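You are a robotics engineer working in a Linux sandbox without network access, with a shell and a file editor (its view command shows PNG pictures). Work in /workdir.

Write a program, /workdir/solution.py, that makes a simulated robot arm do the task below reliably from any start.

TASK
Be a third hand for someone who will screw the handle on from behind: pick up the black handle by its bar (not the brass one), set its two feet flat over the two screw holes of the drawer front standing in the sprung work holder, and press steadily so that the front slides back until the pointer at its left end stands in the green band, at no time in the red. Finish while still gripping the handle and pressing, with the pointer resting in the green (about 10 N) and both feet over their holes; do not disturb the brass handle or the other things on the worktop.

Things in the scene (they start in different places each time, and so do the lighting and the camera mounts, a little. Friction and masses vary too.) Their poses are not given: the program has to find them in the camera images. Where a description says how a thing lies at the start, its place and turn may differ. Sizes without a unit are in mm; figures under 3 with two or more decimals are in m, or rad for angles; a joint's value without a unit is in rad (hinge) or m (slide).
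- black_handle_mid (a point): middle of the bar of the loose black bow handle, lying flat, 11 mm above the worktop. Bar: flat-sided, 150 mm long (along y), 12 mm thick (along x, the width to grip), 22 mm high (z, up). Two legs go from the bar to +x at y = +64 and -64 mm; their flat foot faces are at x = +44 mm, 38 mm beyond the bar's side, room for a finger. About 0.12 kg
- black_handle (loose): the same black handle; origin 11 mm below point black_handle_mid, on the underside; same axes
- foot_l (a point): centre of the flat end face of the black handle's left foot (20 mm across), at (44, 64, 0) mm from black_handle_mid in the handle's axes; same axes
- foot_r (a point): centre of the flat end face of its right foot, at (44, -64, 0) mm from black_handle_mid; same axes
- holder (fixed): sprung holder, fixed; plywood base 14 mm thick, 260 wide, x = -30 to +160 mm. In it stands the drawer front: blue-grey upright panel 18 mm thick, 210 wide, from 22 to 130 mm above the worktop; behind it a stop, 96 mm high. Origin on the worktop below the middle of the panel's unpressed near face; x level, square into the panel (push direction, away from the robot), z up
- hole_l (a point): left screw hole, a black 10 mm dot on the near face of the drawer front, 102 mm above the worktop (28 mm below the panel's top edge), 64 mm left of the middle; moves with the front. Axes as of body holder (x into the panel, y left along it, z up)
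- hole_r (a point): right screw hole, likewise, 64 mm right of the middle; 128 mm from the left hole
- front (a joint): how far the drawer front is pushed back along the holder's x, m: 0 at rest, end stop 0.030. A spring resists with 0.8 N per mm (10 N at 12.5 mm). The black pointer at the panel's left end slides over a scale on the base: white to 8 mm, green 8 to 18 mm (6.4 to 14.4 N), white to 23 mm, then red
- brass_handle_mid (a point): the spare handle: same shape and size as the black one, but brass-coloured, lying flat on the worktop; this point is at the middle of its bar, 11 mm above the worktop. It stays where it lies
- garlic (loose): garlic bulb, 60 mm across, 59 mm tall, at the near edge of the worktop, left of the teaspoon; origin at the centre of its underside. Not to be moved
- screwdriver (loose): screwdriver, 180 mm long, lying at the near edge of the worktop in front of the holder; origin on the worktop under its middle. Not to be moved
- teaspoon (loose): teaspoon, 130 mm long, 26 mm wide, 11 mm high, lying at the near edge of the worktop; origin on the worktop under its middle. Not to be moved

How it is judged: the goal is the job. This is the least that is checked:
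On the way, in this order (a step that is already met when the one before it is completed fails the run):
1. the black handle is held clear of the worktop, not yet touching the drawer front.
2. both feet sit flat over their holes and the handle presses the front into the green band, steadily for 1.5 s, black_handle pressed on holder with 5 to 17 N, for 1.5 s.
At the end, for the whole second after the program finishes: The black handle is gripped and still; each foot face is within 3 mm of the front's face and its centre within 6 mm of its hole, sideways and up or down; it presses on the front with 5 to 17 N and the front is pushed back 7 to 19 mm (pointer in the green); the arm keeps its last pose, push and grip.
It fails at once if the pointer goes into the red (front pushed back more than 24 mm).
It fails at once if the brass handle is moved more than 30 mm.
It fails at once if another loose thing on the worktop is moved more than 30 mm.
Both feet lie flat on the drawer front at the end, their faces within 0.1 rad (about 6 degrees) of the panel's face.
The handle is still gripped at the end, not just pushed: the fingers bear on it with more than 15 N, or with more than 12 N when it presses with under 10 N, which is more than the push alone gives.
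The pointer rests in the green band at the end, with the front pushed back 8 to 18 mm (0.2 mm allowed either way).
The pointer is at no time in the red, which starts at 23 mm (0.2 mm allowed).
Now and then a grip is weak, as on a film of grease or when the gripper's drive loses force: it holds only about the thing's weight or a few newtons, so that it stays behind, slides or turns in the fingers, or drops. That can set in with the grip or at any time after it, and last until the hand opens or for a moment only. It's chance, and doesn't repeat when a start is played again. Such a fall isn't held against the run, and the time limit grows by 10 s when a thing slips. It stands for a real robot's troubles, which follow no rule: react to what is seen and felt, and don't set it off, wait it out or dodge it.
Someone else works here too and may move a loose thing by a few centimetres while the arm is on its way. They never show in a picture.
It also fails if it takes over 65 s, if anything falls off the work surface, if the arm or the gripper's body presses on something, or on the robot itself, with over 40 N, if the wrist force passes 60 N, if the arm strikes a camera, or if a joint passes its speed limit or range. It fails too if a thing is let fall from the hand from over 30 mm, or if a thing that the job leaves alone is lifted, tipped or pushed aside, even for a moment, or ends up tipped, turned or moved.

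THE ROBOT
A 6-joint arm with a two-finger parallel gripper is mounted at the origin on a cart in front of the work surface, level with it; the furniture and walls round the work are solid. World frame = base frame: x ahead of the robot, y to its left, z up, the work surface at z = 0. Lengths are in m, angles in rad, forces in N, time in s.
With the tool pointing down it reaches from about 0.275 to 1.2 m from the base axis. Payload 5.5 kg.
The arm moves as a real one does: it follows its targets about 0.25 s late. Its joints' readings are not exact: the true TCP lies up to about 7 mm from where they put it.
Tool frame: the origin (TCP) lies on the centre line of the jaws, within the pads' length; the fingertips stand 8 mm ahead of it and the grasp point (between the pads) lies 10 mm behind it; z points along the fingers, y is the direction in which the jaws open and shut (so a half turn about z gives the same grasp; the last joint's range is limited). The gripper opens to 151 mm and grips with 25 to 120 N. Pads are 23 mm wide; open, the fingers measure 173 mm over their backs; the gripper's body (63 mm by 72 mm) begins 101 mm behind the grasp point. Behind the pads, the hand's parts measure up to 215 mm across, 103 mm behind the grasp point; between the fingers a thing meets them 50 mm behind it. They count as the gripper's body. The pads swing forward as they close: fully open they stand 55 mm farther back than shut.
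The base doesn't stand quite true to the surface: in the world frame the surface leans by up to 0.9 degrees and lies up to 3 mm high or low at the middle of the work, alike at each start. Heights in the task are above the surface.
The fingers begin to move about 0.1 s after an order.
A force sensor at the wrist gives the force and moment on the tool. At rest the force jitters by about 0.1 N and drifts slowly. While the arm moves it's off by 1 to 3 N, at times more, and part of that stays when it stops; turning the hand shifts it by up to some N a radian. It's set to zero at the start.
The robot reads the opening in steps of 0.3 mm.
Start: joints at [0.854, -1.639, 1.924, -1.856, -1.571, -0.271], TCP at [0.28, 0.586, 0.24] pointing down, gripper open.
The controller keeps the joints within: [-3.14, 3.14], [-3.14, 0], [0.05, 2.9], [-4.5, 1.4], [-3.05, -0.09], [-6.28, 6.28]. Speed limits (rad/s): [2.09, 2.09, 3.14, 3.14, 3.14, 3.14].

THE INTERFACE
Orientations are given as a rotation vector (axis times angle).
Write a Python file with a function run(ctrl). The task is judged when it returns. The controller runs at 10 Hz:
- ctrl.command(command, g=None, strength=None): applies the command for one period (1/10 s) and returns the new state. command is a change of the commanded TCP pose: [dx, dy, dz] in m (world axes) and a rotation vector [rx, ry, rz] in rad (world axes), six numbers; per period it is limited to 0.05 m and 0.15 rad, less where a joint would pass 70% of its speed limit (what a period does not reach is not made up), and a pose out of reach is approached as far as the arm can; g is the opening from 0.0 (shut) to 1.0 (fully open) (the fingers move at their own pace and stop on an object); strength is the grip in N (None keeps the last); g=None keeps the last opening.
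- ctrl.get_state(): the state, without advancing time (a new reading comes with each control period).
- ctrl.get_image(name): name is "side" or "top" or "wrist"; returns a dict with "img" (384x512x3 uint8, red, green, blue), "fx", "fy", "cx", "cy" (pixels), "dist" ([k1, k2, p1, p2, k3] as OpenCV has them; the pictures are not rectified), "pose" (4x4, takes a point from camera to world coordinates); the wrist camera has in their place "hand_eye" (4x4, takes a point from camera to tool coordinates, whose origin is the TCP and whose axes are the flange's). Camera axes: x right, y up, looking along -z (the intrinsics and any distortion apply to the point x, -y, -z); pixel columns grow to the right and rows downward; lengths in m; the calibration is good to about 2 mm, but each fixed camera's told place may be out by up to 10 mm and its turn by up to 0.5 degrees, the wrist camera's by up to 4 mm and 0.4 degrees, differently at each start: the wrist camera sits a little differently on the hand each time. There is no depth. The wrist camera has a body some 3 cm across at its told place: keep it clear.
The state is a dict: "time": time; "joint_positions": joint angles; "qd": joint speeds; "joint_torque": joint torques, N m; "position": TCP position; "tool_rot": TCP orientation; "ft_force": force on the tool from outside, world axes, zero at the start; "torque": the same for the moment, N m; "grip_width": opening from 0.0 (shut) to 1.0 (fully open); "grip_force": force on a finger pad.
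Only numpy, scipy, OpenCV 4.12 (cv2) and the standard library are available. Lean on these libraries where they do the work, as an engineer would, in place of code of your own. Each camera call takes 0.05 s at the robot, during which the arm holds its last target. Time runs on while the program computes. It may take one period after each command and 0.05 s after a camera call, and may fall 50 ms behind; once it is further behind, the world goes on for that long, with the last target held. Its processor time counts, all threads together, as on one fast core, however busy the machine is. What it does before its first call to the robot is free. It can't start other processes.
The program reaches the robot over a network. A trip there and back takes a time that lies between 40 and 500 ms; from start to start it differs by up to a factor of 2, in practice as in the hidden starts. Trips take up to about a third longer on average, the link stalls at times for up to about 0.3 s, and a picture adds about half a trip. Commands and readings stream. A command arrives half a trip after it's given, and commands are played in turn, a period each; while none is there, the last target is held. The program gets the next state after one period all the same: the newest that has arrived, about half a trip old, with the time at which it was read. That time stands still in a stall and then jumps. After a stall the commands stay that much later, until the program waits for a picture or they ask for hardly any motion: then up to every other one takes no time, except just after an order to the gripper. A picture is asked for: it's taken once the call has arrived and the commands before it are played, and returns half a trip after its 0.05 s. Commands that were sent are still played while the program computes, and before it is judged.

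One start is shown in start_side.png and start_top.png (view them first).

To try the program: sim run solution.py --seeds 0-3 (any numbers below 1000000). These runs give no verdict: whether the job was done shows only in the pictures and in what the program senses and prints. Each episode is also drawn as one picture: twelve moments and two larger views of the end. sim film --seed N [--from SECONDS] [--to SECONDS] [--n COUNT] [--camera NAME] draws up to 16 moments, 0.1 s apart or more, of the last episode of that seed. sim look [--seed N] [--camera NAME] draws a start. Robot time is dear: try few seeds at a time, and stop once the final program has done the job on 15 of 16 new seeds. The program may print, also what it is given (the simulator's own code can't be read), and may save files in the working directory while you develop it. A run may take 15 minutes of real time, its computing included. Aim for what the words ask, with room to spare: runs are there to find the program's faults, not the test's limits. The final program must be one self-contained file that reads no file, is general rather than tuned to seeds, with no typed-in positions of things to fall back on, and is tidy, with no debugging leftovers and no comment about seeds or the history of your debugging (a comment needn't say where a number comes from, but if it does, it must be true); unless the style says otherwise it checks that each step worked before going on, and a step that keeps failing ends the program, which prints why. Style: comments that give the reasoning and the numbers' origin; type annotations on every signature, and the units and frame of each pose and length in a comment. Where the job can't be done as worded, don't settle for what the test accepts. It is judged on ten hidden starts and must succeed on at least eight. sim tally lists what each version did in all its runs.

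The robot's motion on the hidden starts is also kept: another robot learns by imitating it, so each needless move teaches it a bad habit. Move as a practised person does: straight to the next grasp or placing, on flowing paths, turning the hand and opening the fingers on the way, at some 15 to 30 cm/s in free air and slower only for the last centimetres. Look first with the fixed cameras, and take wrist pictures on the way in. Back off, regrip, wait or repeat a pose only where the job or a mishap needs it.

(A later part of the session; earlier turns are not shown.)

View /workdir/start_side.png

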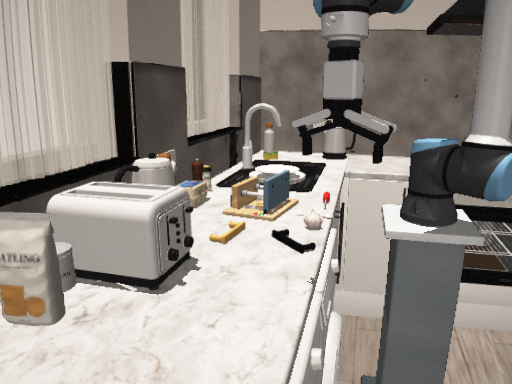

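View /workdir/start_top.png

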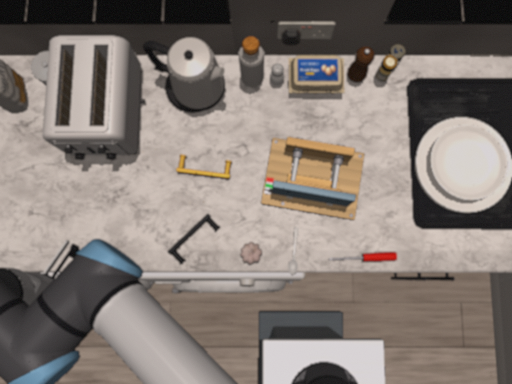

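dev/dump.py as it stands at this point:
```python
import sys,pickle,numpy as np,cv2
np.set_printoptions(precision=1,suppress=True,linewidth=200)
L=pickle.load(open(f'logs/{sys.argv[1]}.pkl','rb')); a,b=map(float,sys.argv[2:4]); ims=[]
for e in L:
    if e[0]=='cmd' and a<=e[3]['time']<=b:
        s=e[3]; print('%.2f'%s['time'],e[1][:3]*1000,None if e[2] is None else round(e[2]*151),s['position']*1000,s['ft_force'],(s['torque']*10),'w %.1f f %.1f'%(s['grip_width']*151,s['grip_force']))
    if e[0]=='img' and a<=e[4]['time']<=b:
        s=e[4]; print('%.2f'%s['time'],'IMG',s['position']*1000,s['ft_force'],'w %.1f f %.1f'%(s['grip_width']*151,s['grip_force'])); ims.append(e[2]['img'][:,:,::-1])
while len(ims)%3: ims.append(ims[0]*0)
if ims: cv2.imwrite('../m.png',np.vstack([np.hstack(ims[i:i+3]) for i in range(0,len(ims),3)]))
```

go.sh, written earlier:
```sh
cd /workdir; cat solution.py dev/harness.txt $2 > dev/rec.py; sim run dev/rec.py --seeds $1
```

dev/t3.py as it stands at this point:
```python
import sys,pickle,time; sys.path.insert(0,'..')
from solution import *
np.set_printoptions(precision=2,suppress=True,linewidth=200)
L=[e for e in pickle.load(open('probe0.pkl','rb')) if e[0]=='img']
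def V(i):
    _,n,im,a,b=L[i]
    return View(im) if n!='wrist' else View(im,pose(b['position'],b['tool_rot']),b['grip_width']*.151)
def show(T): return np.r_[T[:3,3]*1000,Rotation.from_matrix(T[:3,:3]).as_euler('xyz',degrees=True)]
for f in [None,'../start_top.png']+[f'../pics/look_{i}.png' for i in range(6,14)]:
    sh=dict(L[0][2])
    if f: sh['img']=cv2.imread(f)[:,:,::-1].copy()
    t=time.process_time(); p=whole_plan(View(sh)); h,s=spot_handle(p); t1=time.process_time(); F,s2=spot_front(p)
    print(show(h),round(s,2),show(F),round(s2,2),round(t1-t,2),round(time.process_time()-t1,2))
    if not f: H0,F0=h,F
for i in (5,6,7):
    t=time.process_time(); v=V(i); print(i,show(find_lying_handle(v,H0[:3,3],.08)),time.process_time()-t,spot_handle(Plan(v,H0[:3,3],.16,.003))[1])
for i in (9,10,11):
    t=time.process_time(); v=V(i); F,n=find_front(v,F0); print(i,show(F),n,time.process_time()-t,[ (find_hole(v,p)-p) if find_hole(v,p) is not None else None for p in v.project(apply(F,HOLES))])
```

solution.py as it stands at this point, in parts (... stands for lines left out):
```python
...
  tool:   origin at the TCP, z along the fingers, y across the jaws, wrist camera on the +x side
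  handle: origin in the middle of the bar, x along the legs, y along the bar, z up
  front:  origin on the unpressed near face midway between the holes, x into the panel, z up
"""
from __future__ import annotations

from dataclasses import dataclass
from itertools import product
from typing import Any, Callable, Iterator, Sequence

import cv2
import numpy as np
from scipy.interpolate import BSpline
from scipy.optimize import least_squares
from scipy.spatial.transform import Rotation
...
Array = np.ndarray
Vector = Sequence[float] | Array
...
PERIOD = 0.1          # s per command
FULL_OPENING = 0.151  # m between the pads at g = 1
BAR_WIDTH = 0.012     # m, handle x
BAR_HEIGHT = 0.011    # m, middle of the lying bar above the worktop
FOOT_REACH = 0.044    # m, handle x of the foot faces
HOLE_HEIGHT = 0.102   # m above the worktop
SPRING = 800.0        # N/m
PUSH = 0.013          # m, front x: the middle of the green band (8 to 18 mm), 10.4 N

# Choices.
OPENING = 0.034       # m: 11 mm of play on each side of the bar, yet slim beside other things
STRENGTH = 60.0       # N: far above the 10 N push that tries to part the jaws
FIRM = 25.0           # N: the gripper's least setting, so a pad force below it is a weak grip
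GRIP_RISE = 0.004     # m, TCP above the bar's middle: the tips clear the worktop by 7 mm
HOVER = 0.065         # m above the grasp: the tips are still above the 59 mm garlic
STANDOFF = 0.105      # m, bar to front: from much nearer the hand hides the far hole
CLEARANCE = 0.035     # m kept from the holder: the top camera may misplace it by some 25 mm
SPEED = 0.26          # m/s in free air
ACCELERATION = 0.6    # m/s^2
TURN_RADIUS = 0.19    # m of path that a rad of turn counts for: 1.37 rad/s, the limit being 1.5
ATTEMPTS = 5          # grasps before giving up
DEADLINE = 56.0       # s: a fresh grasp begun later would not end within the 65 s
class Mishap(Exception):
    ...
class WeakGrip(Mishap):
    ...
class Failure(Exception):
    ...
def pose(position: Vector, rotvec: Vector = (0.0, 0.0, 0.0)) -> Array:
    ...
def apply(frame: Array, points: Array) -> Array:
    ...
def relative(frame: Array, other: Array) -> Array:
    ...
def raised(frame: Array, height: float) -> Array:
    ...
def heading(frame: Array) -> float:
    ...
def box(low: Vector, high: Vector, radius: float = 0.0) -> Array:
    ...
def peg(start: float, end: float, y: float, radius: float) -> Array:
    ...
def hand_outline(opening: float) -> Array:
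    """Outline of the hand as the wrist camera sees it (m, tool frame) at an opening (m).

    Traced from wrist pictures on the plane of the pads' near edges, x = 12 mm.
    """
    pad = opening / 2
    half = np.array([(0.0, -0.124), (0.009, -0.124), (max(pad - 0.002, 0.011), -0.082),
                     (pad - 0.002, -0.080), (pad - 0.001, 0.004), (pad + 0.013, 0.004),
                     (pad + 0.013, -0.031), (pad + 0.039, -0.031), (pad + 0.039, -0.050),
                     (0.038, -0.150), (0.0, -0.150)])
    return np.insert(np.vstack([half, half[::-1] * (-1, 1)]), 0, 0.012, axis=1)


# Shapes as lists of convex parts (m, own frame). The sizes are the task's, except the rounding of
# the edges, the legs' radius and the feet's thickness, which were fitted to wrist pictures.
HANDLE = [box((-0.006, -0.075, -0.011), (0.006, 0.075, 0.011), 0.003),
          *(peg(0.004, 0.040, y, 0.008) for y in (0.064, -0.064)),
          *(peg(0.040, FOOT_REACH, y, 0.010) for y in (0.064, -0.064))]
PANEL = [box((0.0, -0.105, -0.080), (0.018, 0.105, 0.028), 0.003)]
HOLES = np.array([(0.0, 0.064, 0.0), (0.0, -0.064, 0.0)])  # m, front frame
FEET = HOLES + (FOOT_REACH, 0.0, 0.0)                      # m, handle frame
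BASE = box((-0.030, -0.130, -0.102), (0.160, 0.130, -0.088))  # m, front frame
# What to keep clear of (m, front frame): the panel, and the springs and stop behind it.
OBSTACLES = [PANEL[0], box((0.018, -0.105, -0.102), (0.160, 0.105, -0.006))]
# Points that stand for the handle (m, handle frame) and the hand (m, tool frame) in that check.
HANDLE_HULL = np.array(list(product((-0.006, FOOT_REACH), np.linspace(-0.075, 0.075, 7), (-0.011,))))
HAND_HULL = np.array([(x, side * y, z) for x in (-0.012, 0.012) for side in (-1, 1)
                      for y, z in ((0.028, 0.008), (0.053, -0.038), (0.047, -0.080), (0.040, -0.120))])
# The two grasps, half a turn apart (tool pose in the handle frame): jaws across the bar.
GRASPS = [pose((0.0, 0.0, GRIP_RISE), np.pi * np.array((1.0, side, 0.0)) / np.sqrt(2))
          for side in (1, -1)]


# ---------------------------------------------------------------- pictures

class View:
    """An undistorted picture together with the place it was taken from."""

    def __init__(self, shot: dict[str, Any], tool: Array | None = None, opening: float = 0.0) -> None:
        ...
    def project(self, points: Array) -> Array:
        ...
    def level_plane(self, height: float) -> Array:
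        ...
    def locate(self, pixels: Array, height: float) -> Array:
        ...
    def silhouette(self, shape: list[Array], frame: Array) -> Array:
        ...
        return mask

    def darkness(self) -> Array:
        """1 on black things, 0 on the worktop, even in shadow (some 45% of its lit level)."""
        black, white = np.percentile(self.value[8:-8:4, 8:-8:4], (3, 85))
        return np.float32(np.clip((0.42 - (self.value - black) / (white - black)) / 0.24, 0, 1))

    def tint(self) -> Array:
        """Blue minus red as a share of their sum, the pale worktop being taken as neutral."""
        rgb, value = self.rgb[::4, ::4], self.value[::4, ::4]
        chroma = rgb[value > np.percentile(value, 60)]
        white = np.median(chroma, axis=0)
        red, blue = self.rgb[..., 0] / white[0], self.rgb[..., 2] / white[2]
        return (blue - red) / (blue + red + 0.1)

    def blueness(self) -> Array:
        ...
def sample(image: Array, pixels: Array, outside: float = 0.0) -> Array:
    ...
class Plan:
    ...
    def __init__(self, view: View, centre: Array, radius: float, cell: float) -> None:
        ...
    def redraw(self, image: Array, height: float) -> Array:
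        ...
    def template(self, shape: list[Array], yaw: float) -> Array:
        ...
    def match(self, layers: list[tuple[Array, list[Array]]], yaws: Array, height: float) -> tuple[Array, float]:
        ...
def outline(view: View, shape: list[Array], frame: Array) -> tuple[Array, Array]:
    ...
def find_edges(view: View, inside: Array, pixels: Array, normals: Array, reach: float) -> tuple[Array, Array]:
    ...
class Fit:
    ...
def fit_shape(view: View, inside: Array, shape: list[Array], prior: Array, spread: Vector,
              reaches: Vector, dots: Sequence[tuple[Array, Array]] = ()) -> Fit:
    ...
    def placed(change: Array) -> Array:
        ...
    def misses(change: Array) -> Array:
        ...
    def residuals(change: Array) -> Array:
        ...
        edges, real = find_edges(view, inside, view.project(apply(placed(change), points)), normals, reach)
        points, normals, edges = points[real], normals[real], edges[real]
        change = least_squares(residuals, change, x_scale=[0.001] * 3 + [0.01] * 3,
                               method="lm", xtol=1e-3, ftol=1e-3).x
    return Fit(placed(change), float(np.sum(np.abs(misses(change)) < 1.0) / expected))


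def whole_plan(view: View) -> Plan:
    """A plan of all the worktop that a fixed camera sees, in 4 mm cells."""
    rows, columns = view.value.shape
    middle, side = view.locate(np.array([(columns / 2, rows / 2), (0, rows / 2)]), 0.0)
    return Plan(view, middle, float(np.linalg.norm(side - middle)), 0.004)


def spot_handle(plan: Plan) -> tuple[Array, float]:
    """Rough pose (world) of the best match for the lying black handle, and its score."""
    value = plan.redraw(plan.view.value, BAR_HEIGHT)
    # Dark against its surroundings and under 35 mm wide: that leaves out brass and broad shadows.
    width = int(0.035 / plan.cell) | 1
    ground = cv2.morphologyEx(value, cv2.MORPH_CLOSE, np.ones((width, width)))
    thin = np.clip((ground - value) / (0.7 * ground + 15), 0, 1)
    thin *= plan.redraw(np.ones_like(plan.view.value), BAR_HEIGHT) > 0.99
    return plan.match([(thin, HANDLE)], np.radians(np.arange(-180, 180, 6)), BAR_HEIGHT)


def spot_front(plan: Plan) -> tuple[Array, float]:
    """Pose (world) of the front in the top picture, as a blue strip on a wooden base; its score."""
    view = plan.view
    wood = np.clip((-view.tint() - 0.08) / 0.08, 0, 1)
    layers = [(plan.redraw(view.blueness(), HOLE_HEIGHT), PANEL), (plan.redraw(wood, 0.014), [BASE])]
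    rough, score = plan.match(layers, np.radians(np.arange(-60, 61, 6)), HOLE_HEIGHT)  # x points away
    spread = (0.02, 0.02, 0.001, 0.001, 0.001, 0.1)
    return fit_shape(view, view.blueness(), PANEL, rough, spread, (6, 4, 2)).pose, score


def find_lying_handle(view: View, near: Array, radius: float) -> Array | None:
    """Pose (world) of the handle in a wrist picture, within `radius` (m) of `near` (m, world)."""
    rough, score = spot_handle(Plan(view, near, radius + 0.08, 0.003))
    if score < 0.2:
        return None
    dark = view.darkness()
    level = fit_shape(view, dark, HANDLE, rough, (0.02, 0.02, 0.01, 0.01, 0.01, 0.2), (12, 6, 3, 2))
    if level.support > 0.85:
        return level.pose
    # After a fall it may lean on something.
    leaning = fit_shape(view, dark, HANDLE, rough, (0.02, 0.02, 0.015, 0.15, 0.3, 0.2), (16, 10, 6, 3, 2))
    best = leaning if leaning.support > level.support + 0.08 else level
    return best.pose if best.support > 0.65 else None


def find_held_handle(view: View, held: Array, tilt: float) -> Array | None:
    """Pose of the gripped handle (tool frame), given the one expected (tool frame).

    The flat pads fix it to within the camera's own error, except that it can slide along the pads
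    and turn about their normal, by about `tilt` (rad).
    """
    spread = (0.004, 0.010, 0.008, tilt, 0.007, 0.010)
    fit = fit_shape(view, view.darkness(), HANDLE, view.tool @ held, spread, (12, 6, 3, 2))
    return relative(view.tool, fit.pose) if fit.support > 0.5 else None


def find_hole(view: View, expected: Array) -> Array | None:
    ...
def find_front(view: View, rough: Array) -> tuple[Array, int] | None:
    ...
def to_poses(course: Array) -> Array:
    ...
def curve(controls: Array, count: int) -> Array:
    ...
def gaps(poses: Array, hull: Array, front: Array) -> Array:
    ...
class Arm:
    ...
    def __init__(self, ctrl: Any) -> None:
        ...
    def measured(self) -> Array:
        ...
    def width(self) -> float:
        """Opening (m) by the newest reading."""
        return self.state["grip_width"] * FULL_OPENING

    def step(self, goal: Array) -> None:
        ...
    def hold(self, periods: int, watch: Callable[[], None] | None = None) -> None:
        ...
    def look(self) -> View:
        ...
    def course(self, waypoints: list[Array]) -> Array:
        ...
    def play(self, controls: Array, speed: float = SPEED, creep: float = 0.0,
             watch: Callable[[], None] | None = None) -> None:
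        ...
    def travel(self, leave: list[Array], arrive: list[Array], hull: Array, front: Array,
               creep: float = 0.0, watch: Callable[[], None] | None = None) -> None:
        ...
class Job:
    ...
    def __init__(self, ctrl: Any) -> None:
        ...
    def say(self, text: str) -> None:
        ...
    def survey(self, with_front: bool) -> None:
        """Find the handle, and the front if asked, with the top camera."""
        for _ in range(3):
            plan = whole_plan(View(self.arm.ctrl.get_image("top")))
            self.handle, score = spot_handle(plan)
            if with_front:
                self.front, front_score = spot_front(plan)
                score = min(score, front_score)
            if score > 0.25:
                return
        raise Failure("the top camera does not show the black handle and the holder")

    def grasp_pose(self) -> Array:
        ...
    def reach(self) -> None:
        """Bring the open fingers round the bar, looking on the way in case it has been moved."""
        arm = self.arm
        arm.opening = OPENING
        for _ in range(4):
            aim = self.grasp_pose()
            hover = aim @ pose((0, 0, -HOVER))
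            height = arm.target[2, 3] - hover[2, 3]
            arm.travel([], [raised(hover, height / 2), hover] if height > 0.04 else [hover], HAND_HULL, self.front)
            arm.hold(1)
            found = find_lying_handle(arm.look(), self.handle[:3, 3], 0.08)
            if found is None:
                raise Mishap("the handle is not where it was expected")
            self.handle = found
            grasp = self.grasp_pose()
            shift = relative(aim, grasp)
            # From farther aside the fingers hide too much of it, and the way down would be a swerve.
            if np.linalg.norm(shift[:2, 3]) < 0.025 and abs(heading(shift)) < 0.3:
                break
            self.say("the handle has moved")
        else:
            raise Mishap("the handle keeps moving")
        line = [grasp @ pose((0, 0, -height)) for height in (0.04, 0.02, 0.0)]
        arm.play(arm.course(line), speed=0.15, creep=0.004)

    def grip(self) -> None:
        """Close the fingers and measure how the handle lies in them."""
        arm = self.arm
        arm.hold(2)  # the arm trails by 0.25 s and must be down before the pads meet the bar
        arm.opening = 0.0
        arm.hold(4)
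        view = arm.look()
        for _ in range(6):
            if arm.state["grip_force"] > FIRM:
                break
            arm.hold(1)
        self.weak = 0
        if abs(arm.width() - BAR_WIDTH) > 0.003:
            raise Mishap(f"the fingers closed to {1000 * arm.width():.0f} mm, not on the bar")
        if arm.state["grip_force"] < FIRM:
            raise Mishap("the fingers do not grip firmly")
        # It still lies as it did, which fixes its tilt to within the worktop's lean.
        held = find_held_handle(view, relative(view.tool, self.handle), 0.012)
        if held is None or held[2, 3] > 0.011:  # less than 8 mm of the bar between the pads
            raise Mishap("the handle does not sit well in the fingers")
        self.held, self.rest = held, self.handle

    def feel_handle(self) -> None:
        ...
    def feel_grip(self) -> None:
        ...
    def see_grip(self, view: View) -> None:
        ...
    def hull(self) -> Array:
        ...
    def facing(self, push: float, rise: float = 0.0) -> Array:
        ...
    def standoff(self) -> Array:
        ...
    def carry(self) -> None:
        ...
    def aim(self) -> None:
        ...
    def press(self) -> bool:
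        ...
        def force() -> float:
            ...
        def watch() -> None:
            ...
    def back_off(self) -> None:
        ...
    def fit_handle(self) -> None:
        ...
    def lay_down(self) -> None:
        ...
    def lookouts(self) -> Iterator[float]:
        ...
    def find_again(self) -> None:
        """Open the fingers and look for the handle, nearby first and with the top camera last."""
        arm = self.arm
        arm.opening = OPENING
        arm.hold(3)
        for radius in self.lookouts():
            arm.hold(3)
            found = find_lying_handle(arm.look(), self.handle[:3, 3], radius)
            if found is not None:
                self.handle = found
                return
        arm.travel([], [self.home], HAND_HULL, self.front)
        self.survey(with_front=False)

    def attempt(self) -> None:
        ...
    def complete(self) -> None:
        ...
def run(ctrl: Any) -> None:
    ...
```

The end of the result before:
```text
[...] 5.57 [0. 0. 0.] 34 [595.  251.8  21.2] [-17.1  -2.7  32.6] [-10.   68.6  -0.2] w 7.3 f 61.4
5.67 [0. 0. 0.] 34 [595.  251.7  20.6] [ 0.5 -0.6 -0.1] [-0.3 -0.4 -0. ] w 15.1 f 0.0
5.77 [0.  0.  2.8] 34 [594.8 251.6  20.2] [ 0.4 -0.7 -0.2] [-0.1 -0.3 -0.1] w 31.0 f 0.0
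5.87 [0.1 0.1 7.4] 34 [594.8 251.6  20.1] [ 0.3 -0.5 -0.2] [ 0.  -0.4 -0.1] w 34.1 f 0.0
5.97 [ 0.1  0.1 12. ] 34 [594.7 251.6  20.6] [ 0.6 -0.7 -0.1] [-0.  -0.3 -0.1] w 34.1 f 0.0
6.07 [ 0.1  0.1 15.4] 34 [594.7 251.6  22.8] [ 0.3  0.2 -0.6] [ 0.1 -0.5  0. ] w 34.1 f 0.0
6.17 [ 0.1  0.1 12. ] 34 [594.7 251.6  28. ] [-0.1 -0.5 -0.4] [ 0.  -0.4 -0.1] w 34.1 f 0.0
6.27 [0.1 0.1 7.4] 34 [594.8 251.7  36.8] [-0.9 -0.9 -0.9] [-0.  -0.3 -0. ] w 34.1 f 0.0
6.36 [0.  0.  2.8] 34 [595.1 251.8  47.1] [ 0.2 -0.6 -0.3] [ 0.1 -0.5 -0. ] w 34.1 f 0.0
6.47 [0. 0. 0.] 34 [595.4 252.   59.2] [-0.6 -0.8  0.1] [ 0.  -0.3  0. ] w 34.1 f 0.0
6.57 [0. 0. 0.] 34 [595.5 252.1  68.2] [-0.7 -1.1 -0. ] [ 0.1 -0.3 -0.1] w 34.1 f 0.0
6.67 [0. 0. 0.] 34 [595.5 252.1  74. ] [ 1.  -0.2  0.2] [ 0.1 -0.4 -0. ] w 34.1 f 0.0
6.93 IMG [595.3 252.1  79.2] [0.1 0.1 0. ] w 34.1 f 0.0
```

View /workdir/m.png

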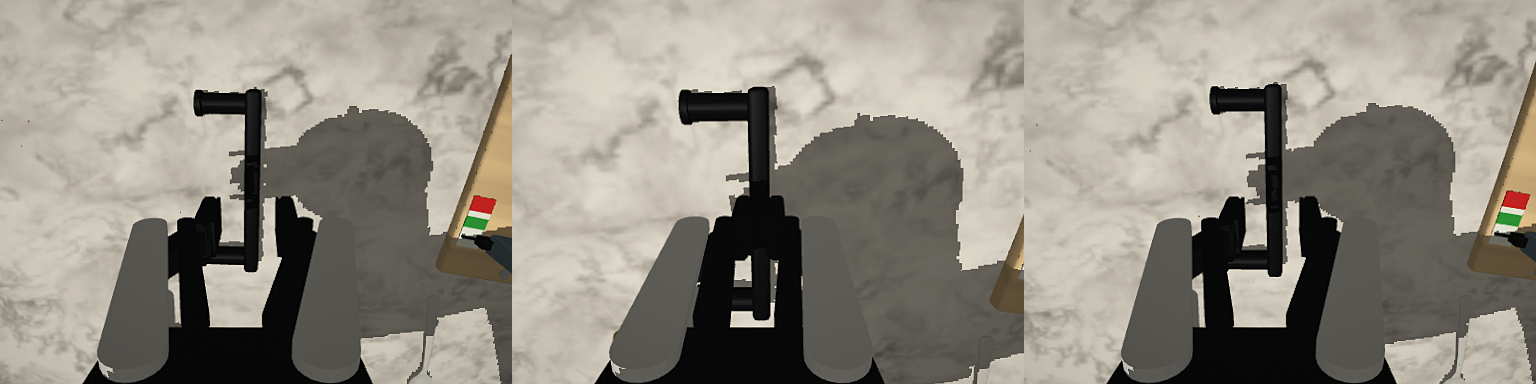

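```bash
cd /workdir; python3 - <<'E'
s=open('solution.py').read()
def rep(a,b,n=1):
    global s
    assert s.count(a)>=1,a
    s=s.replace(a,b)
rep('STRENGTH = 60.0       # N: far above','STRENGTH = 45.0       # N: far above')
rep('''        """Opening (m) by the newest reading."""
        return self.state["grip_width"] * FULL_OPENING''','''        """Gap between the pads (m): the reading falls short of it by a measured 0.08 mm per N."""
        return self.state["grip_width"] * FULL_OPENING + 8e-5 * self.state["grip_force"]''')
rep('''        arm.opening = 0.0
        arm.hold(4)
''','''        arm.opening = 0.0
        # The pads swing forward as they tighten; easing up keeps them from jamming the bar down.
        arm.step(arm.target @ pose((0, 0, -0.001)))
        arm.hold(3)
''')
rep('''def whole_plan(view: View) -> Plan:
    """A plan of all the worktop that a fixed camera sees, in 4 mm cells."""''','''def whole_plan(view: View, cell: float) -> Plan:
    """A plan of all that a fixed camera sees, with the given cell size (m)."""''')
rep("float(np.linalg.norm(side - middle)), 0.004)","float(np.linalg.norm(side - middle)), cell)")
rep('''def spot_handle(plan: Plan) -> tuple[Array, float]:
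    """Rough pose (world) of the best match for the lying black handle, and its score."""''','''def spot_handle(plan: Plan, yaws: Array = ALL_YAWS) -> tuple[Array, float]:
    """Rough pose (world) of the lying black handle at the best of the `yaws` (rad), and its score."""''')
rep("np.radians(np.arange(-180, 180, 6)), BAR_HEIGHT)","yaws, BAR_HEIGHT)")
rep("          for side in (1, -1)]\n","          for side in (1, -1)]\nALL_YAWS = np.radians(np.arange(-180, 180, 7.5))  # half a step moves the bar's ends by 5 mm\n")
rep('''    """Pose (world) of the handle in a wrist picture, within `radius` (m) of `near` (m, world)."""
    rough, score = spot_handle(Plan(view, near, radius + 0.08, 0.003))
''','''    """Pose (world) of the handle in a wrist picture, within `radius` (m) of the pose `near` (world)."""
    plan = Plan(view, near[:2, 3], radius + 0.08, 0.003)
    rough, score = spot_handle(plan, heading(near) + np.radians((-12, -6, 0, 6, 12)))
    if score < 0.6:  # a handle in plain view scores about 0.75; trying every turn takes longer
        rough, score = spot_handle(plan)
''')
rep("self.handle[:3, 3], 0.08)","self.handle, 0.08)")
rep("self.handle[:3, 3], radius)","self.handle, radius)")
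rep('''            plan = whole_plan(View(self.arm.ctrl.get_image("top")))
            self.handle, score = spot_handle(plan)
''','''            view = View(self.arm.ctrl.get_image("top"))
            self.handle, score = spot_handle(whole_plan(view, 0.004))
''')
rep("spot_front(plan)\n","spot_front(whole_plan(view, 0.007))\n")
rep("spread, (6, 4, 2)).pose","spread, (8, 4, 2)).pose")
open('solution.py','w').write(s)
E
cd dev; sed -i 's/p=whole_plan(View(sh)); h,s=spot_handle(p)/v=View(sh); h,s=spot_handle(whole_plan(v,.004))/; s/spot_front(p)/spot_front(whole_plan(v,.007))/; s/find_lying_handle(v,H0\[:3,3\]/find_lying_handle(v,H0/' t3.py; python3 t3.py; bash go.sh 0-2
```

```text
[597.49 250.1   11.     0.     0.    82.5 ] 0.72 [494.68 -39.1  101.89  -0.    -0.01 -16.88] 0.79 0.33 0.1
[ 437.49  382.1    11.      0.      0.   -135.  ] 0.71 [530.14  54.33 101.93   0.    -0.01  -9.94] 0.78 0.31 0.09
[597.49 250.1   11.     0.     0.    82.5 ] 0.72 [494.69 -39.13 101.89  -0.    -0.01 -16.87] 0.79 0.31 0.09
[ 637.49  386.1    11.      0.      0.   -165.  ] 0.73 [552.82 108.14 101.88   0.    -0.02  16.84] 0.77 0.32 0.09
[645.49 270.1   11.     0.     0.   -97.5 ] 0.7 [544.58  12.74 101.87   0.    -0.02 -12.16] 0.78 0.31 0.09
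[597.49 290.1   11.     0.     0.   -22.5 ] 0.66 [557.54 -44.91 101.85  -0.    -0.02   4.31] 0.76 0.31 0.09
[569.49 286.1   11.     0.     0.    -7.5 ] 0.74 [545.82  41.56 101.81   0.    -0.02 -12.67] 0.77 0.3 0.09
[553.49 242.1   11.     0.     0.   112.5 ] 0.63 [629.83  48.38 101.89   0.    -0.02  -6.27] 0.67 0.3 0.09
[ 593.49  370.1    11.      0.      0.   -150.  ] 0.6 [632.98 -51.01 101.97   0.    -0.    -5.3 ] 0.57 0.3 0.09
[537.49 274.1   11.     0.     0.    82.5 ] 0.69 [506.9    3.14 101.89   0.    -0.02  -8.46] 0.77 0.3 0.09
5 [594.53 252.19  17.77  -0.01   0.02  83.24] 0.02101318600000024 0.8171071410179138
6 [594.83 251.6   17.01   0.36   0.11  83.24] 0.020958725999999928 0.7569829821586609
7 [594.95 251.3   16.88   0.53   0.34  83.24] 0.020045015 0.7309337854385376
9 [491.39 -42.05 108.91  -0.33   0.44 -16.68] 2 0.02624686999999959 [array([-0.1 ,  0.01]), array([-0.13,  0.07])]
10 [492.39 -42.1  108.79  -0.34   0.45 -16.71] 2 0.028231742000000004 [array([-0.09, -0.13]), array([-0.22,  0.15])]
11 [493.   -42.22 107.64  -0.26   0.78 -16.69] 2 0.02513137000000043 [array([-0.04,  0.24]), array([ 0.22, -0.05])]
seed 0: ran (12.27 s, 0.44 s of it while the program computed)
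  peaks (forces smoothed over 0.04 s; joint_speed as a share of its limit): {'wrist_N': 17.61, 'joint_speed': 0.29}
  printed:
    log 643720
        0.6 spot_handle [597.5, 250.1, 11.0, 0.0, 0.0, 82.5] 0.72
        0.6 spot_front [494.7, -39.1, 101.9, -0.0, -0.0, -16.9] 0.79
        3.4 find_lying_handle [594.8, 251.6, 16.1, 0.3, 0.5, 83.2]
        5.0 find_held_handle [-0.0, 0.8, 5.2, -179.5, 0.3, -90.1]
        7.6 find_held_handle [-0.0, 0.7, 5.8, -179.2, 0.6, -90.0]
        7.6 find_front [492.2, -37.5, 110.2, -0.2, -0.3, -16.8] 2
        10.9 find_held_handle [-0.0, 0.9, 5.5, -179.3, 0.8, -90.2]
     10.9 s  front back 12.8 mm, 9.5 N, feet off by [0.4 0.9 0.2] mm
     10.9 s  done: the handle is held on the holes with the pointer in the green
seed 1: ran (61.73 s, 0.41 s of it while the program computed)
  peaks (forces smoothed over 0.04 s; joint_speed as a share of its limit): {'wrist_N': 11.78, 'joint_speed': 0.35}
  printed:
    log 907801
        0.5 spot_handle [599.3, 372.0, 11.0, 0.0, 0.0, -165.0] 0.71
        0.6 spot_front [512.7, 97.6, 101.9, 0.0, -0.0, 15.4] 0.76
        3.0 find_lying_handle [609.8, 355.4, 14.8, 0.3, 0.4, -168.4]
        4.6 find_held_handle [0.5, -2.9, 4.3, -180.0, 0.1, -89.9]
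        8.2 find_held_handle [0.5, -2.8, 4.7, -179.7, 0.1, -90.0]
        8.2 find_front [525.1, 85.2, 108.6, 0.2, -0.1, 15.2] 2
        11.6 find_held_handle None
     11.6 s  the handle has turned in the fingers: laying it down
     15.8 s  the handle has turned in the fingers
        17.4 find_lying_handle [609.0, 355.1, 16.7, -0.1, 0.7, -168.4]
        17.9 find_lying_handle [609.1, 355.1, 16.8, 0.1, 0.6, -168.4]
        19.6 find_held_handle [0.1, -2.9, 6.2, -179.8, 0.1, -89.9]
        23.1 find_held_handle [0.3, -2.7, 6.2, -179.8, 0.2, -90.0]
        23.1 find_front [525.1, 85.3, 108.7, 0.1, 0.0, 15.2] 2
        26.4 find_held_handle None
     26.4 s  the handle has turned in the fingers: laying it down
     30.7 s  the handle has turned in the fingers
        32.1 find_lying_handle [607.5, 355.2, 16.7, 0.1, 0.6, -168.5]
        32.7 find_lying_handle [607.5, 355.1, 17.0, 0.0, 0.8, -168.5]
        34.3 find_held_handle [0.1, -2.9, 6.4, -179.8, 0.2, -90.0]
        37.9 find_held_handle [0.2, -2.7, 6.4, -179.8, 0.2, -90.0]
        37.9 find_front [525.0, 85.3, 108.7, 0.2, -0.0, 15.2] 2
        41.2 find_held_handle None
     41.2 s  the handle has turned in the fingers: laying it down
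     45.5 s  the handle has turned in the fingers
        46.9 find_lying_handle [606.7, 355.4, 16.6, 0.1, 0.7, -168.6]
        47.5 find_lying_handle [606.7, 355.4, 16.8, -0.0, 0.6, -168.5]
        49.1 find_held_handle [0.1, -2.9, 6.1, -179.8, 0.1, -89.9]
        52.7 find_held_handle [0.2, -2.7, 6.3, -179.7, 0.2, -90.0]
        52.7 find_front [525.0, 85.2, 108.7, 0.2, -0.0, 15.2] 2
        56.0 find_held_handle None
     56.0 s  the handle has turned in the fingers: laying it down
     60.3 s  the handle has turned in the fingers
     60.3 s  stopped: out of tries or time; last of all the handle has turned in the fingers
seed 2: stopped at 14.24 s: the force at the wrist passed 60 N (14.24 s, 0.5 s of it while the program computed)
  peaks (forces smoothed over 0.04 s; joint_speed as a share of its limit): {'wrist_N': 60.21, 'joint_speed': 0.57}; upsets: ['black_handle was moved 19 mm at 2.6 s']
  printed:
    log 724949
        0.5 spot_handle [634.6, 259.0, 11.0, 0.0, 0.0, -97.5] 0.74
        0.6 spot_front [524.8, -3.6, 101.9, -0.0, -0.0, -14.1] 0.8
        3.5 find_lying_handle [641.9, 247.4, 13.0, -0.3, 0.2, -96.0]
        5.2 find_held_handle [-0.1, 0.9, 4.3, 179.7, -0.1, 90.1]
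        7.7 find_held_handle [-0.2, 0.7, 4.6, 179.4, -0.4, 90.1]
        7.7 find_front [518.1, -10.6, 107.7, -0.1, -0.0, -14.2] 2
        10.9 find_held_handle [1.0, 1.1, -3.3, -175.2, 0.0, 90.7]
     10.9 s  the handle has slid by 13 mm in the fingers: laying it down
seed 0 drawn, picture: /workdir/pics/film_7_0.png
seed 1 drawn, picture: /workdir/pics/film_7_1.png
seed 2 drawn, picture: /workdir/pics/film_7_2.png
3 run
```

```bash
cd /workdir/dev; cat > imgs.py <<'E'
import sys,pickle,numpy as np,cv2
rows=[]
for t in sys.argv[1:]:
    t,*k=t.split(':'); k=[int(x) for x in k[0].split(',')] if k else [1,3,4]
    I=[e[2]['img'][:,:,::-1] for e in pickle.load(open(f'logs/{t}.pkl','rb')) if e[0]=='img']
    rows+=[I[i] for i in k]
while len(rows)%3: rows.append(rows[0]*0)
cv2.imwrite('../m.png',np.vstack([np.hstack(rows[i:i+3]) for i in range(0,len(rows),3)]))
E
python3 imgs.py 643720:2,3,4 907801:2,3,4 724949:2,3,4; python3 dump.py 724949 8 11 >/tmp/o; cat /tmp/o; python3 dump.py 724949 13 15;python3 dump.py 643720 4.4 5.6;python3 imgs.py 643720:2,3,4 907801:2,3,4 724949:2,3,4
```

View /workdir/m.png

```text
8.09 [10.9 -4.4 -1.2] 0 [425.8  20.1 117.2] [-0.9  0.6  0.2] [0.2 1.2 0. ] w 8.7 f 45.3
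8.19 [10.8 -2.7  0. ] 0 [431.4  16.9 115.9] [-0.  -0.4 -0.9] [-0.1  1.  -0. ] w 8.7 f 45.3
8.29 [ 5.8 -1.5  0. ] 0 [439.4  12.8 114.6] [-1.1  0.2 -1.5] [-0.5  0.7 -0. ] w 8.7 f 45.3
8.39 [ 3.4 -0.8  0. ] 0 [448.7   8.9 113.4] [ 0.9 -0.2 -2. ] [-0.6 -0.  -0. ] w 8.7 f 45.3
8.49 [ 3.4 -0.8  0. ] 0 [457.6   5.7 112.8] [ 1.2 -1.6 -1.7] [-0.7 -0.6 -0.1] w 8.7 f 45.3
8.59 [ 3.4 -0.8  0. ] 0 [464.7   3.4 112.4] [ 0.7 -0.6 -2.6] [-0.6 -0.5 -0. ] w 8.7 f 45.3
8.69 [ 3.4 -0.8  0. ] 0 [470.2   1.8 112.2] [ 0.4 -0.6 -1.6] [-0.5 -0.3 -0. ] w 8.7 f 45.3
8.79 [ 2.8 -0.7  0. ] 0 [474.5   0.6 112. ] [ 0.4 -0.7 -0.9] [-0.3  0.  -0. ] w 8.7 f 45.3
8.89 [0. 0. 0.] 0 [478.2  -0.3 111.9] [-2.9  1.4  0.6] [ 5.3 11.6 -0.7] w 8.7 f 45.6
8.99 [0. 0. 0.] 0 [481.5  -1.1 111.8] [-5.7  2.   2. ] [ 7.9 20.2 -0.7] w 8.7 f 45.8
9.09 [0. 0. 0.] 0 [483.8  -1.7 111.7] [-7.   2.3  2.8] [ 9.2 26.1 -0.7] w 8.7 f 45.9
9.19 [0. 0. 0.] 0 [485.2  -2.  111.6] [-7.6  2.5  3.4] [10.  29.3 -0.8] w 8.7 f 46.0
9.29 [0. 0. 0.] 0 [485.9  -2.2 111.6] [-8.2  2.4  3.9] [10.2 31.2 -0.7] w 8.7 f 46.1
9.39 [0. 0. 0.] 0 [486.2  -2.3 111.6] [-8.5  2.5  4.3] [10.3 32.1 -0.8] w 8.7 f 46.1
9.49 [0. 0. 0.] 0 [486.4  -2.3 111.6] [-8.8  2.5  4.2] [10.4 32.5 -0.6] w 8.7 f 46.1
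9.59 [0. 0. 0.] 0 [486.4  -2.4 111.6] [-9.   2.4  4.3] [10.5 32.7 -0.7] w 8.7 f 46.1
9.69 [0. 0. 0.] 0 [486.4  -2.4 111.6] [-8.9  2.6  4.4] [10.5 32.8 -0.7] w 8.7 f 46.1
9.79 [0. 0. 0.] 0 [486.5  -2.4 111.6] [-8.9  2.5  4.5] [10.6 32.7 -0.8] w 8.7 f 46.1
9.89 [0. 0. 0.] 0 [486.5  -2.4 111.6] [-9.   2.6  4.3] [10.5 32.8 -0.7] w 8.7 f 46.1
9.99 [0. 0. 0.] 0 [486.5  -2.4 111.6] [-9.   2.6  4.4] [10.7 32.7 -0.7] w 8.7 f 46.1
10.09 [0. 0. 0.] 0 [486.5  -2.4 111.6] [-8.9  2.5  4.5] [10.7 32.7 -0.7] w 8.7 f 46.1
10.19 [0. 0. 0.] 0 [486.5  -2.4 111.6] [-9.   2.6  4.4] [10.7 32.7 -0.7] w 8.7 f 46.1
10.29 [0. 0. 0.] 0 [486.5  -2.4 111.6] [-9.   2.6  4.2] [10.7 32.7 -0.8] w 8.7 f 46.1
10.39 [0. 0. 0.] 0 [486.5  -2.4 111.6] [-8.9  2.7  4.4] [10.8 32.8 -0.7] w 8.7 f 46.1
10.49 [0. 0. 0.] 0 [486.5  -2.4 111.6] [-9.   2.5  4.3] [10.8 32.7 -0.7] w 8.7 f 46.1
10.59 [0. 0. 0.] 0 [486.5  -2.3 111.6] [-8.9  2.6  4.5] [10.9 32.7 -0.7] w 8.7 f 46.1
10.69 [0. 0. 0.] 0 [486.5  -2.4 111.6] [-8.8  2.6  4.5] [10.9 32.7 -0.8] w 8.7 f 46.1
10.93 IMG [486.5  -2.4 111.6] [-9.   2.7  4.3] w 8.7 f 46.1
13.03 [23.  10.1 -4.7] 0 [501.9 176.3 113.5] [-1.   0.6 -0.9] [ 1.6 -1.2 -0.1] w 8.7 f 45.4
13.13 [21.6  9.5 -9.7] 0 [522.7 190.4 113.3] [ 0.1  0.9 -0.6] [ 1.1 -1.8 -0.2] w 8.7 f 45.4
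13.23 [ 18.2   8.  -15.9] 0 [544.6 202.8 111.8] [ 0.8  0.3 -0.8] [ 0.9 -2.3 -0.1] w 8.7 f 45.4
13.33 [ 11.8   5.2 -20.2] 0 [566.9 214.  107.8] [ 0.5  0.8 -1.7] [ 0.7 -3.  -0. ] w 8.7 f 45.4
13.43 [  5.3   2.3 -17.6] 0 [588.2 224.1  99.7] [ 0.2  1.1 -1.2] [ 0.8 -3.9 -0.1] w 8.7 f 45.4
13.53 [  1.9   0.9 -12.5] 0 [606.7 232.6  87. ] [ 1.   1.2 -0.6] [ 0.6 -4.8 -0.1] w 8.7 f 45.4
13.63 [ 0.6  0.2 -6.8] 0 [620.6 239.1  71. ] [ 0.7 -0.9 -0.7] [ 0.5 -5.1 -0. ] w 8.7 f 45.4
13.73 [ 0.2  0.1 -3.6] 0 [629.6 243.3  55. ] [ 0.4 -0.4 -2.4] [ 0.3 -4.8 -0.1] w 8.7 f 45.4
13.83 [ 0.1  0.  -3.4] 0 [634.8 245.8  41.5] [ 0.4 -1.  -1.9] [-0.  -4.3 -0. ] w 8.7 f 45.4
13.93 [ 0.   0.  -3.4] 0 [637.6 247.2  31.8] [ 0.7  0.1 -1.9] [-0.2 -3.9  0. ] w 8.7 f 45.4
14.03 [0. 0. 0.] 0 [639.1 247.9  24.9] [-0.5 -0.7 -0.2] [-0.5 -1.2 -0.2] w 8.7 f 45.5
14.13 [0. 0. 0.] 0 [639.8 248.4  20. ] [-5.   0.2  7.3] [-0.5 15.8 -0.1] w 8.7 f 46.6
4.41 [0. 0. 1.] 0 [594.9 251.6  25.3] [-0.4  0.2 -0.7] [-0.  -0.2 -0. ] w 34.1 f 0.0
4.50 [0. 0. 0.] 0 [594.8 251.7  22.8] [ 0.4 -0.4 -0.4] [-0.  -0.4 -0.1] w 34.1 f 0.0
4.61 [0. 0. 0.] 0 [594.8 251.7  21.5] [ 0.2 -0.3 -0.1] [-0.1 -0.3 -0. ] w 26.3 f 0.0
4.70 [0. 0. 0.] 0 [594.8 251.7  21.2] [-0.7  2.4  3.9] [3.1 2.2 0. ] w 11.7 f 4.0
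4.97 IMG [595.  251.8  21.6] [-6.9 -0.9 13.7] w 8.7 f 45.0
5.07 [-0.   0.   4.7] 0 [595.  251.8  21.6] [-6.9 -0.9 13.8] [-2.2 27.9  0. ] w 8.7 f 45.0
5.17 [-0.4 -0.2 10.5] 0 [595.  251.8  21.6] [-6.5 -0.9 12.9] [-1.9 26.1  0.1] w 8.7 f 44.9
5.28 [-1.7 -0.8 16.4] 0 [594.8 251.7  22.1] [ 0.1 -0.8 -1.7] [-0.  -0.3 -0. ] w 8.4 f 45.4
5.38 [-4.8 -2.4 21.7] 0 [594.5 251.6  25.2] [ 0.2  0.  -1.9] [ 0.1 -0.4 -0. ] w 8.4 f 45.4
5.47 [-9.8 -5.  23.4] 0 [594.2 251.4  31.8] [-0.2 -0.4 -2. ] [ 0.3 -0.6 -0. ] w 8.4 f 45.4
5.58 [-14.5  -7.5  20.1] 0 [592.8 250.7  45. ] [ 0.1 -0.  -1.2] [ 0.4 -1.2  0. ] w 8.4 f 45.4
```

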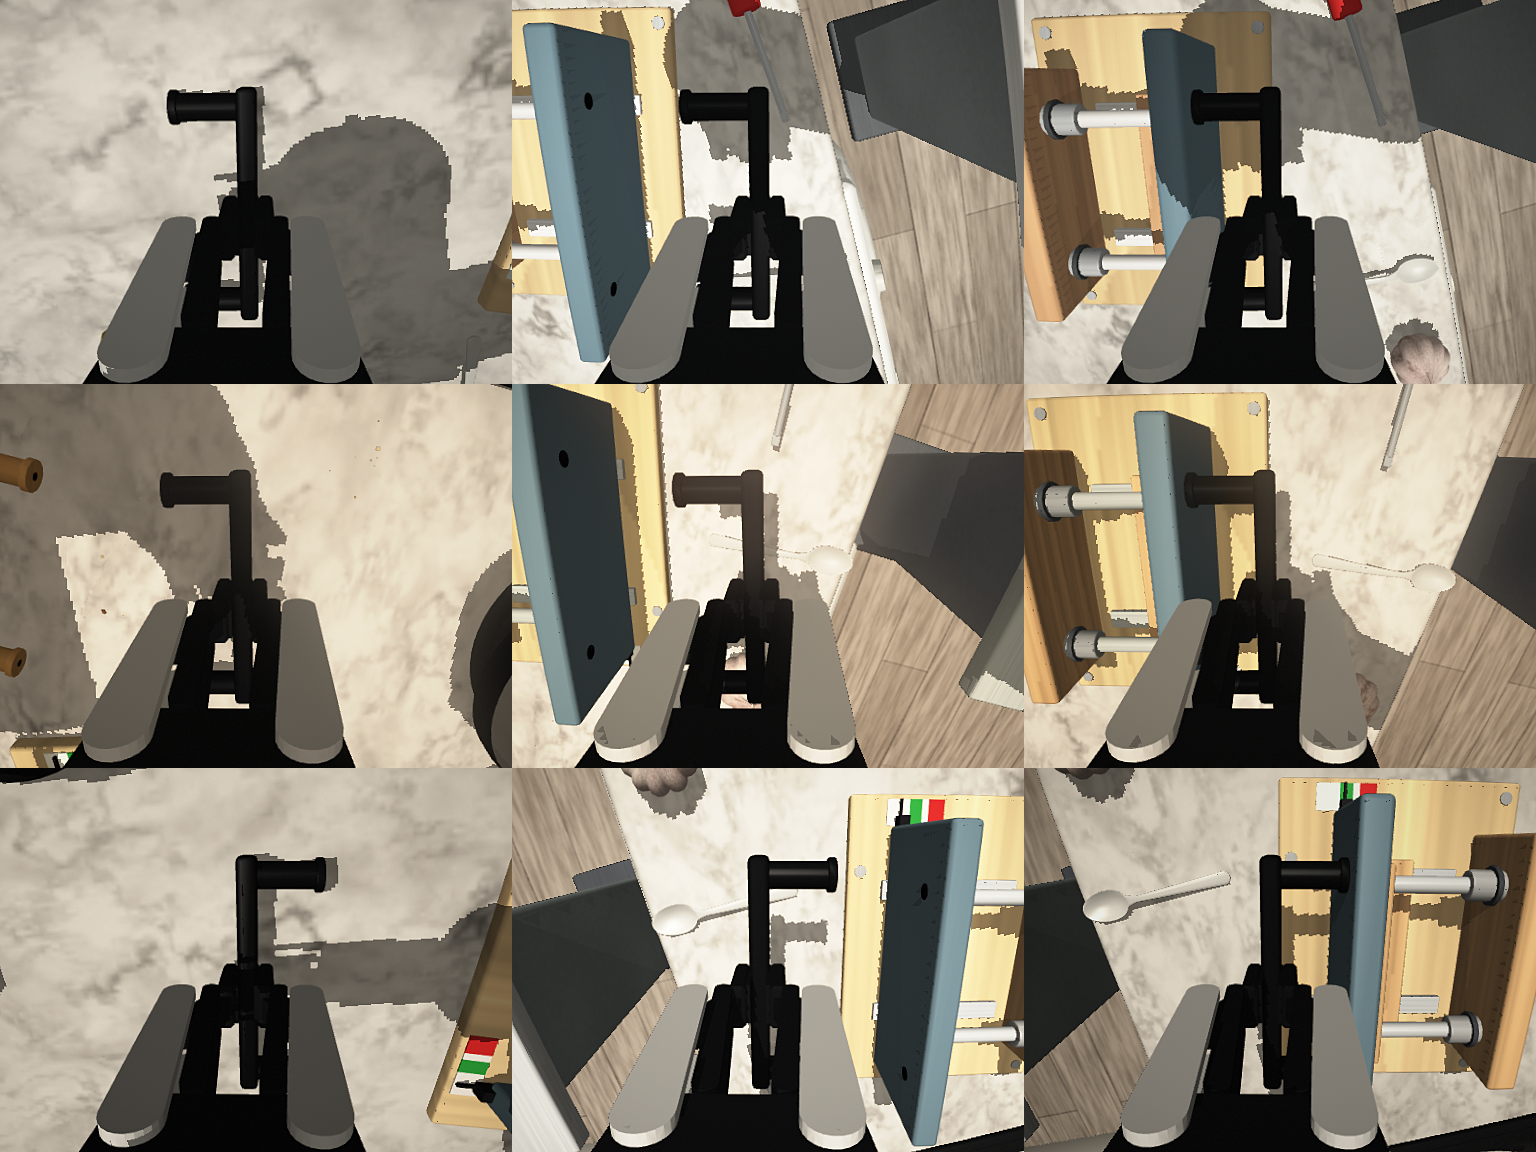

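```bash
cd /workdir; python3 - <<'E'
s=open('solution.py').read()
def rep(a,b,n=1):
    global s
    assert s.count(a)>=1,a
    s=s.replace(a,b)
rep('''        """1 on black things, 0 on the worktop, even in shadow (some 45% of its lit level)."""
        black, white = np.percentile(self.value[8:-8:4, 8:-8:4], (3, 85))
        return np.float32(np.clip((0.42 - (self.value - black) / (white - black)) / 0.24, 0, 1))
''','''        """1 on black things, 0 on the worktop, even in shadow (some 45% of its lit level).

        The front's face in shade is nearly as dark as the handle, and is told from it by its tint.
        """
        black, white = np.percentile(self.value[8:-8:4, 8:-8:4], (3, 85))
        dark = np.clip((0.40 - (self.value - black) / (white - black)) / 0.28, 0, 1)
        return np.float32(dark * np.clip((0.11 - cv2.blur(self.tint, (3, 3))) / 0.05, 0, 1))
''')
rep("    def tint(self)","    @cached_property\n    def tint(self)")
rep("tint()","tint")
rep("from itertools","from functools import cached_property\nfrom itertools")
rep('''    fit = fit_shape(view, view.darkness(), HANDLE, view.tool @ held, spread, (12, 6, 3, 2))
    return''','''    dark = view.darkness()
    close, wide = (fit_shape(view, dark, HANDLE, view.tool @ held, spread, reaches)
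                   for reaches in ((3, 2), (16, 8, 4, 2)))
    fit = wide if wide.support > close.support + 0.03 else close
    return''')
open('solution.py','w').write(s)
E
cd dev; cat > t4.py <<'E'
import sys,pickle,time,glob; sys.path.insert(0,'..')
import solution
from solution import *
np.set_printoptions(precision=1,suppress=True,linewidth=200)
def show(T): return None if T is None else np.r_[T[:3,3]*1000,Rotation.from_matrix(T[:3,:3]).as_euler('xyz',degrees=True)]
_f=solution.fit_shape; S=[]
def f(*a):
    r=_f(*a); S.append(round(r.support,2)); return r
solution.fit_shape=f
ims=[]
for t in sys.argv[1:]:
    L=pickle.load(open(f'logs/{t}.pkl','rb')); n=0
    for e in L:
        if e[0]=='img': im=e
        if e[0]=='call' and e[1]=='find_held_handle' and n<3:
            n+=1; v=View(im[2],e[2],.012); S.clear(); t0=time.process_time(); r=find_held_handle(v,*e[3]); print(t,show(r),S,round(time.process_time()-t0,3))
            if n==3: ims.append(np.hstack([v.darkness()[60:340,130:380],np.clip(v.tint*5+.25,0,1)[60:340,130:380]]))
cv2.imwrite('../m.png',cv2.resize(np.vstack(ims)*255,None,fx=2,fy=2))
E
python3 t4.py 643720 907801 724949
```

View /workdir/m.png

```text
643720 [  -0.     0.8    5.2 -179.4    0.4  -90.1] [0.86, 0.86] 0.021
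643720 [  -0.     0.7    5.8 -179.1    0.7  -90. ] [0.89, 0.89] 0.017
643720 [  -0.     0.9    5.8 -179.     0.7  -90.2] [0.83, 0.83] 0.017
907801 [   0.5   -2.9    4.4 -179.9    0.1  -89.9] [0.87, 0.88] 0.019
907801 [   0.5   -2.8    4.7 -179.7    0.2  -90. ] [0.87, 0.87] 0.015
907801 [   0.6   -2.6    4.3 -180.     0.4  -90.1] [0.86, 0.86] 0.016
724949 [ -0.1   0.9   4.3 179.6  -0.1  90.1] [0.91, 0.91] 0.017
724949 [ -0.2   0.7   4.6 179.4  -0.4  90.1] [0.92, 0.92] 0.016
724949 [ -0.1   0.6   4.4 179.5  -0.1  90.3] [0.92, 0.92] 0.016
[ WARN:0@0.530] global loadsave.cpp:1063 imwrite_ Unsupported depth image for selected encoder is fallbacked to CV_8U.
```

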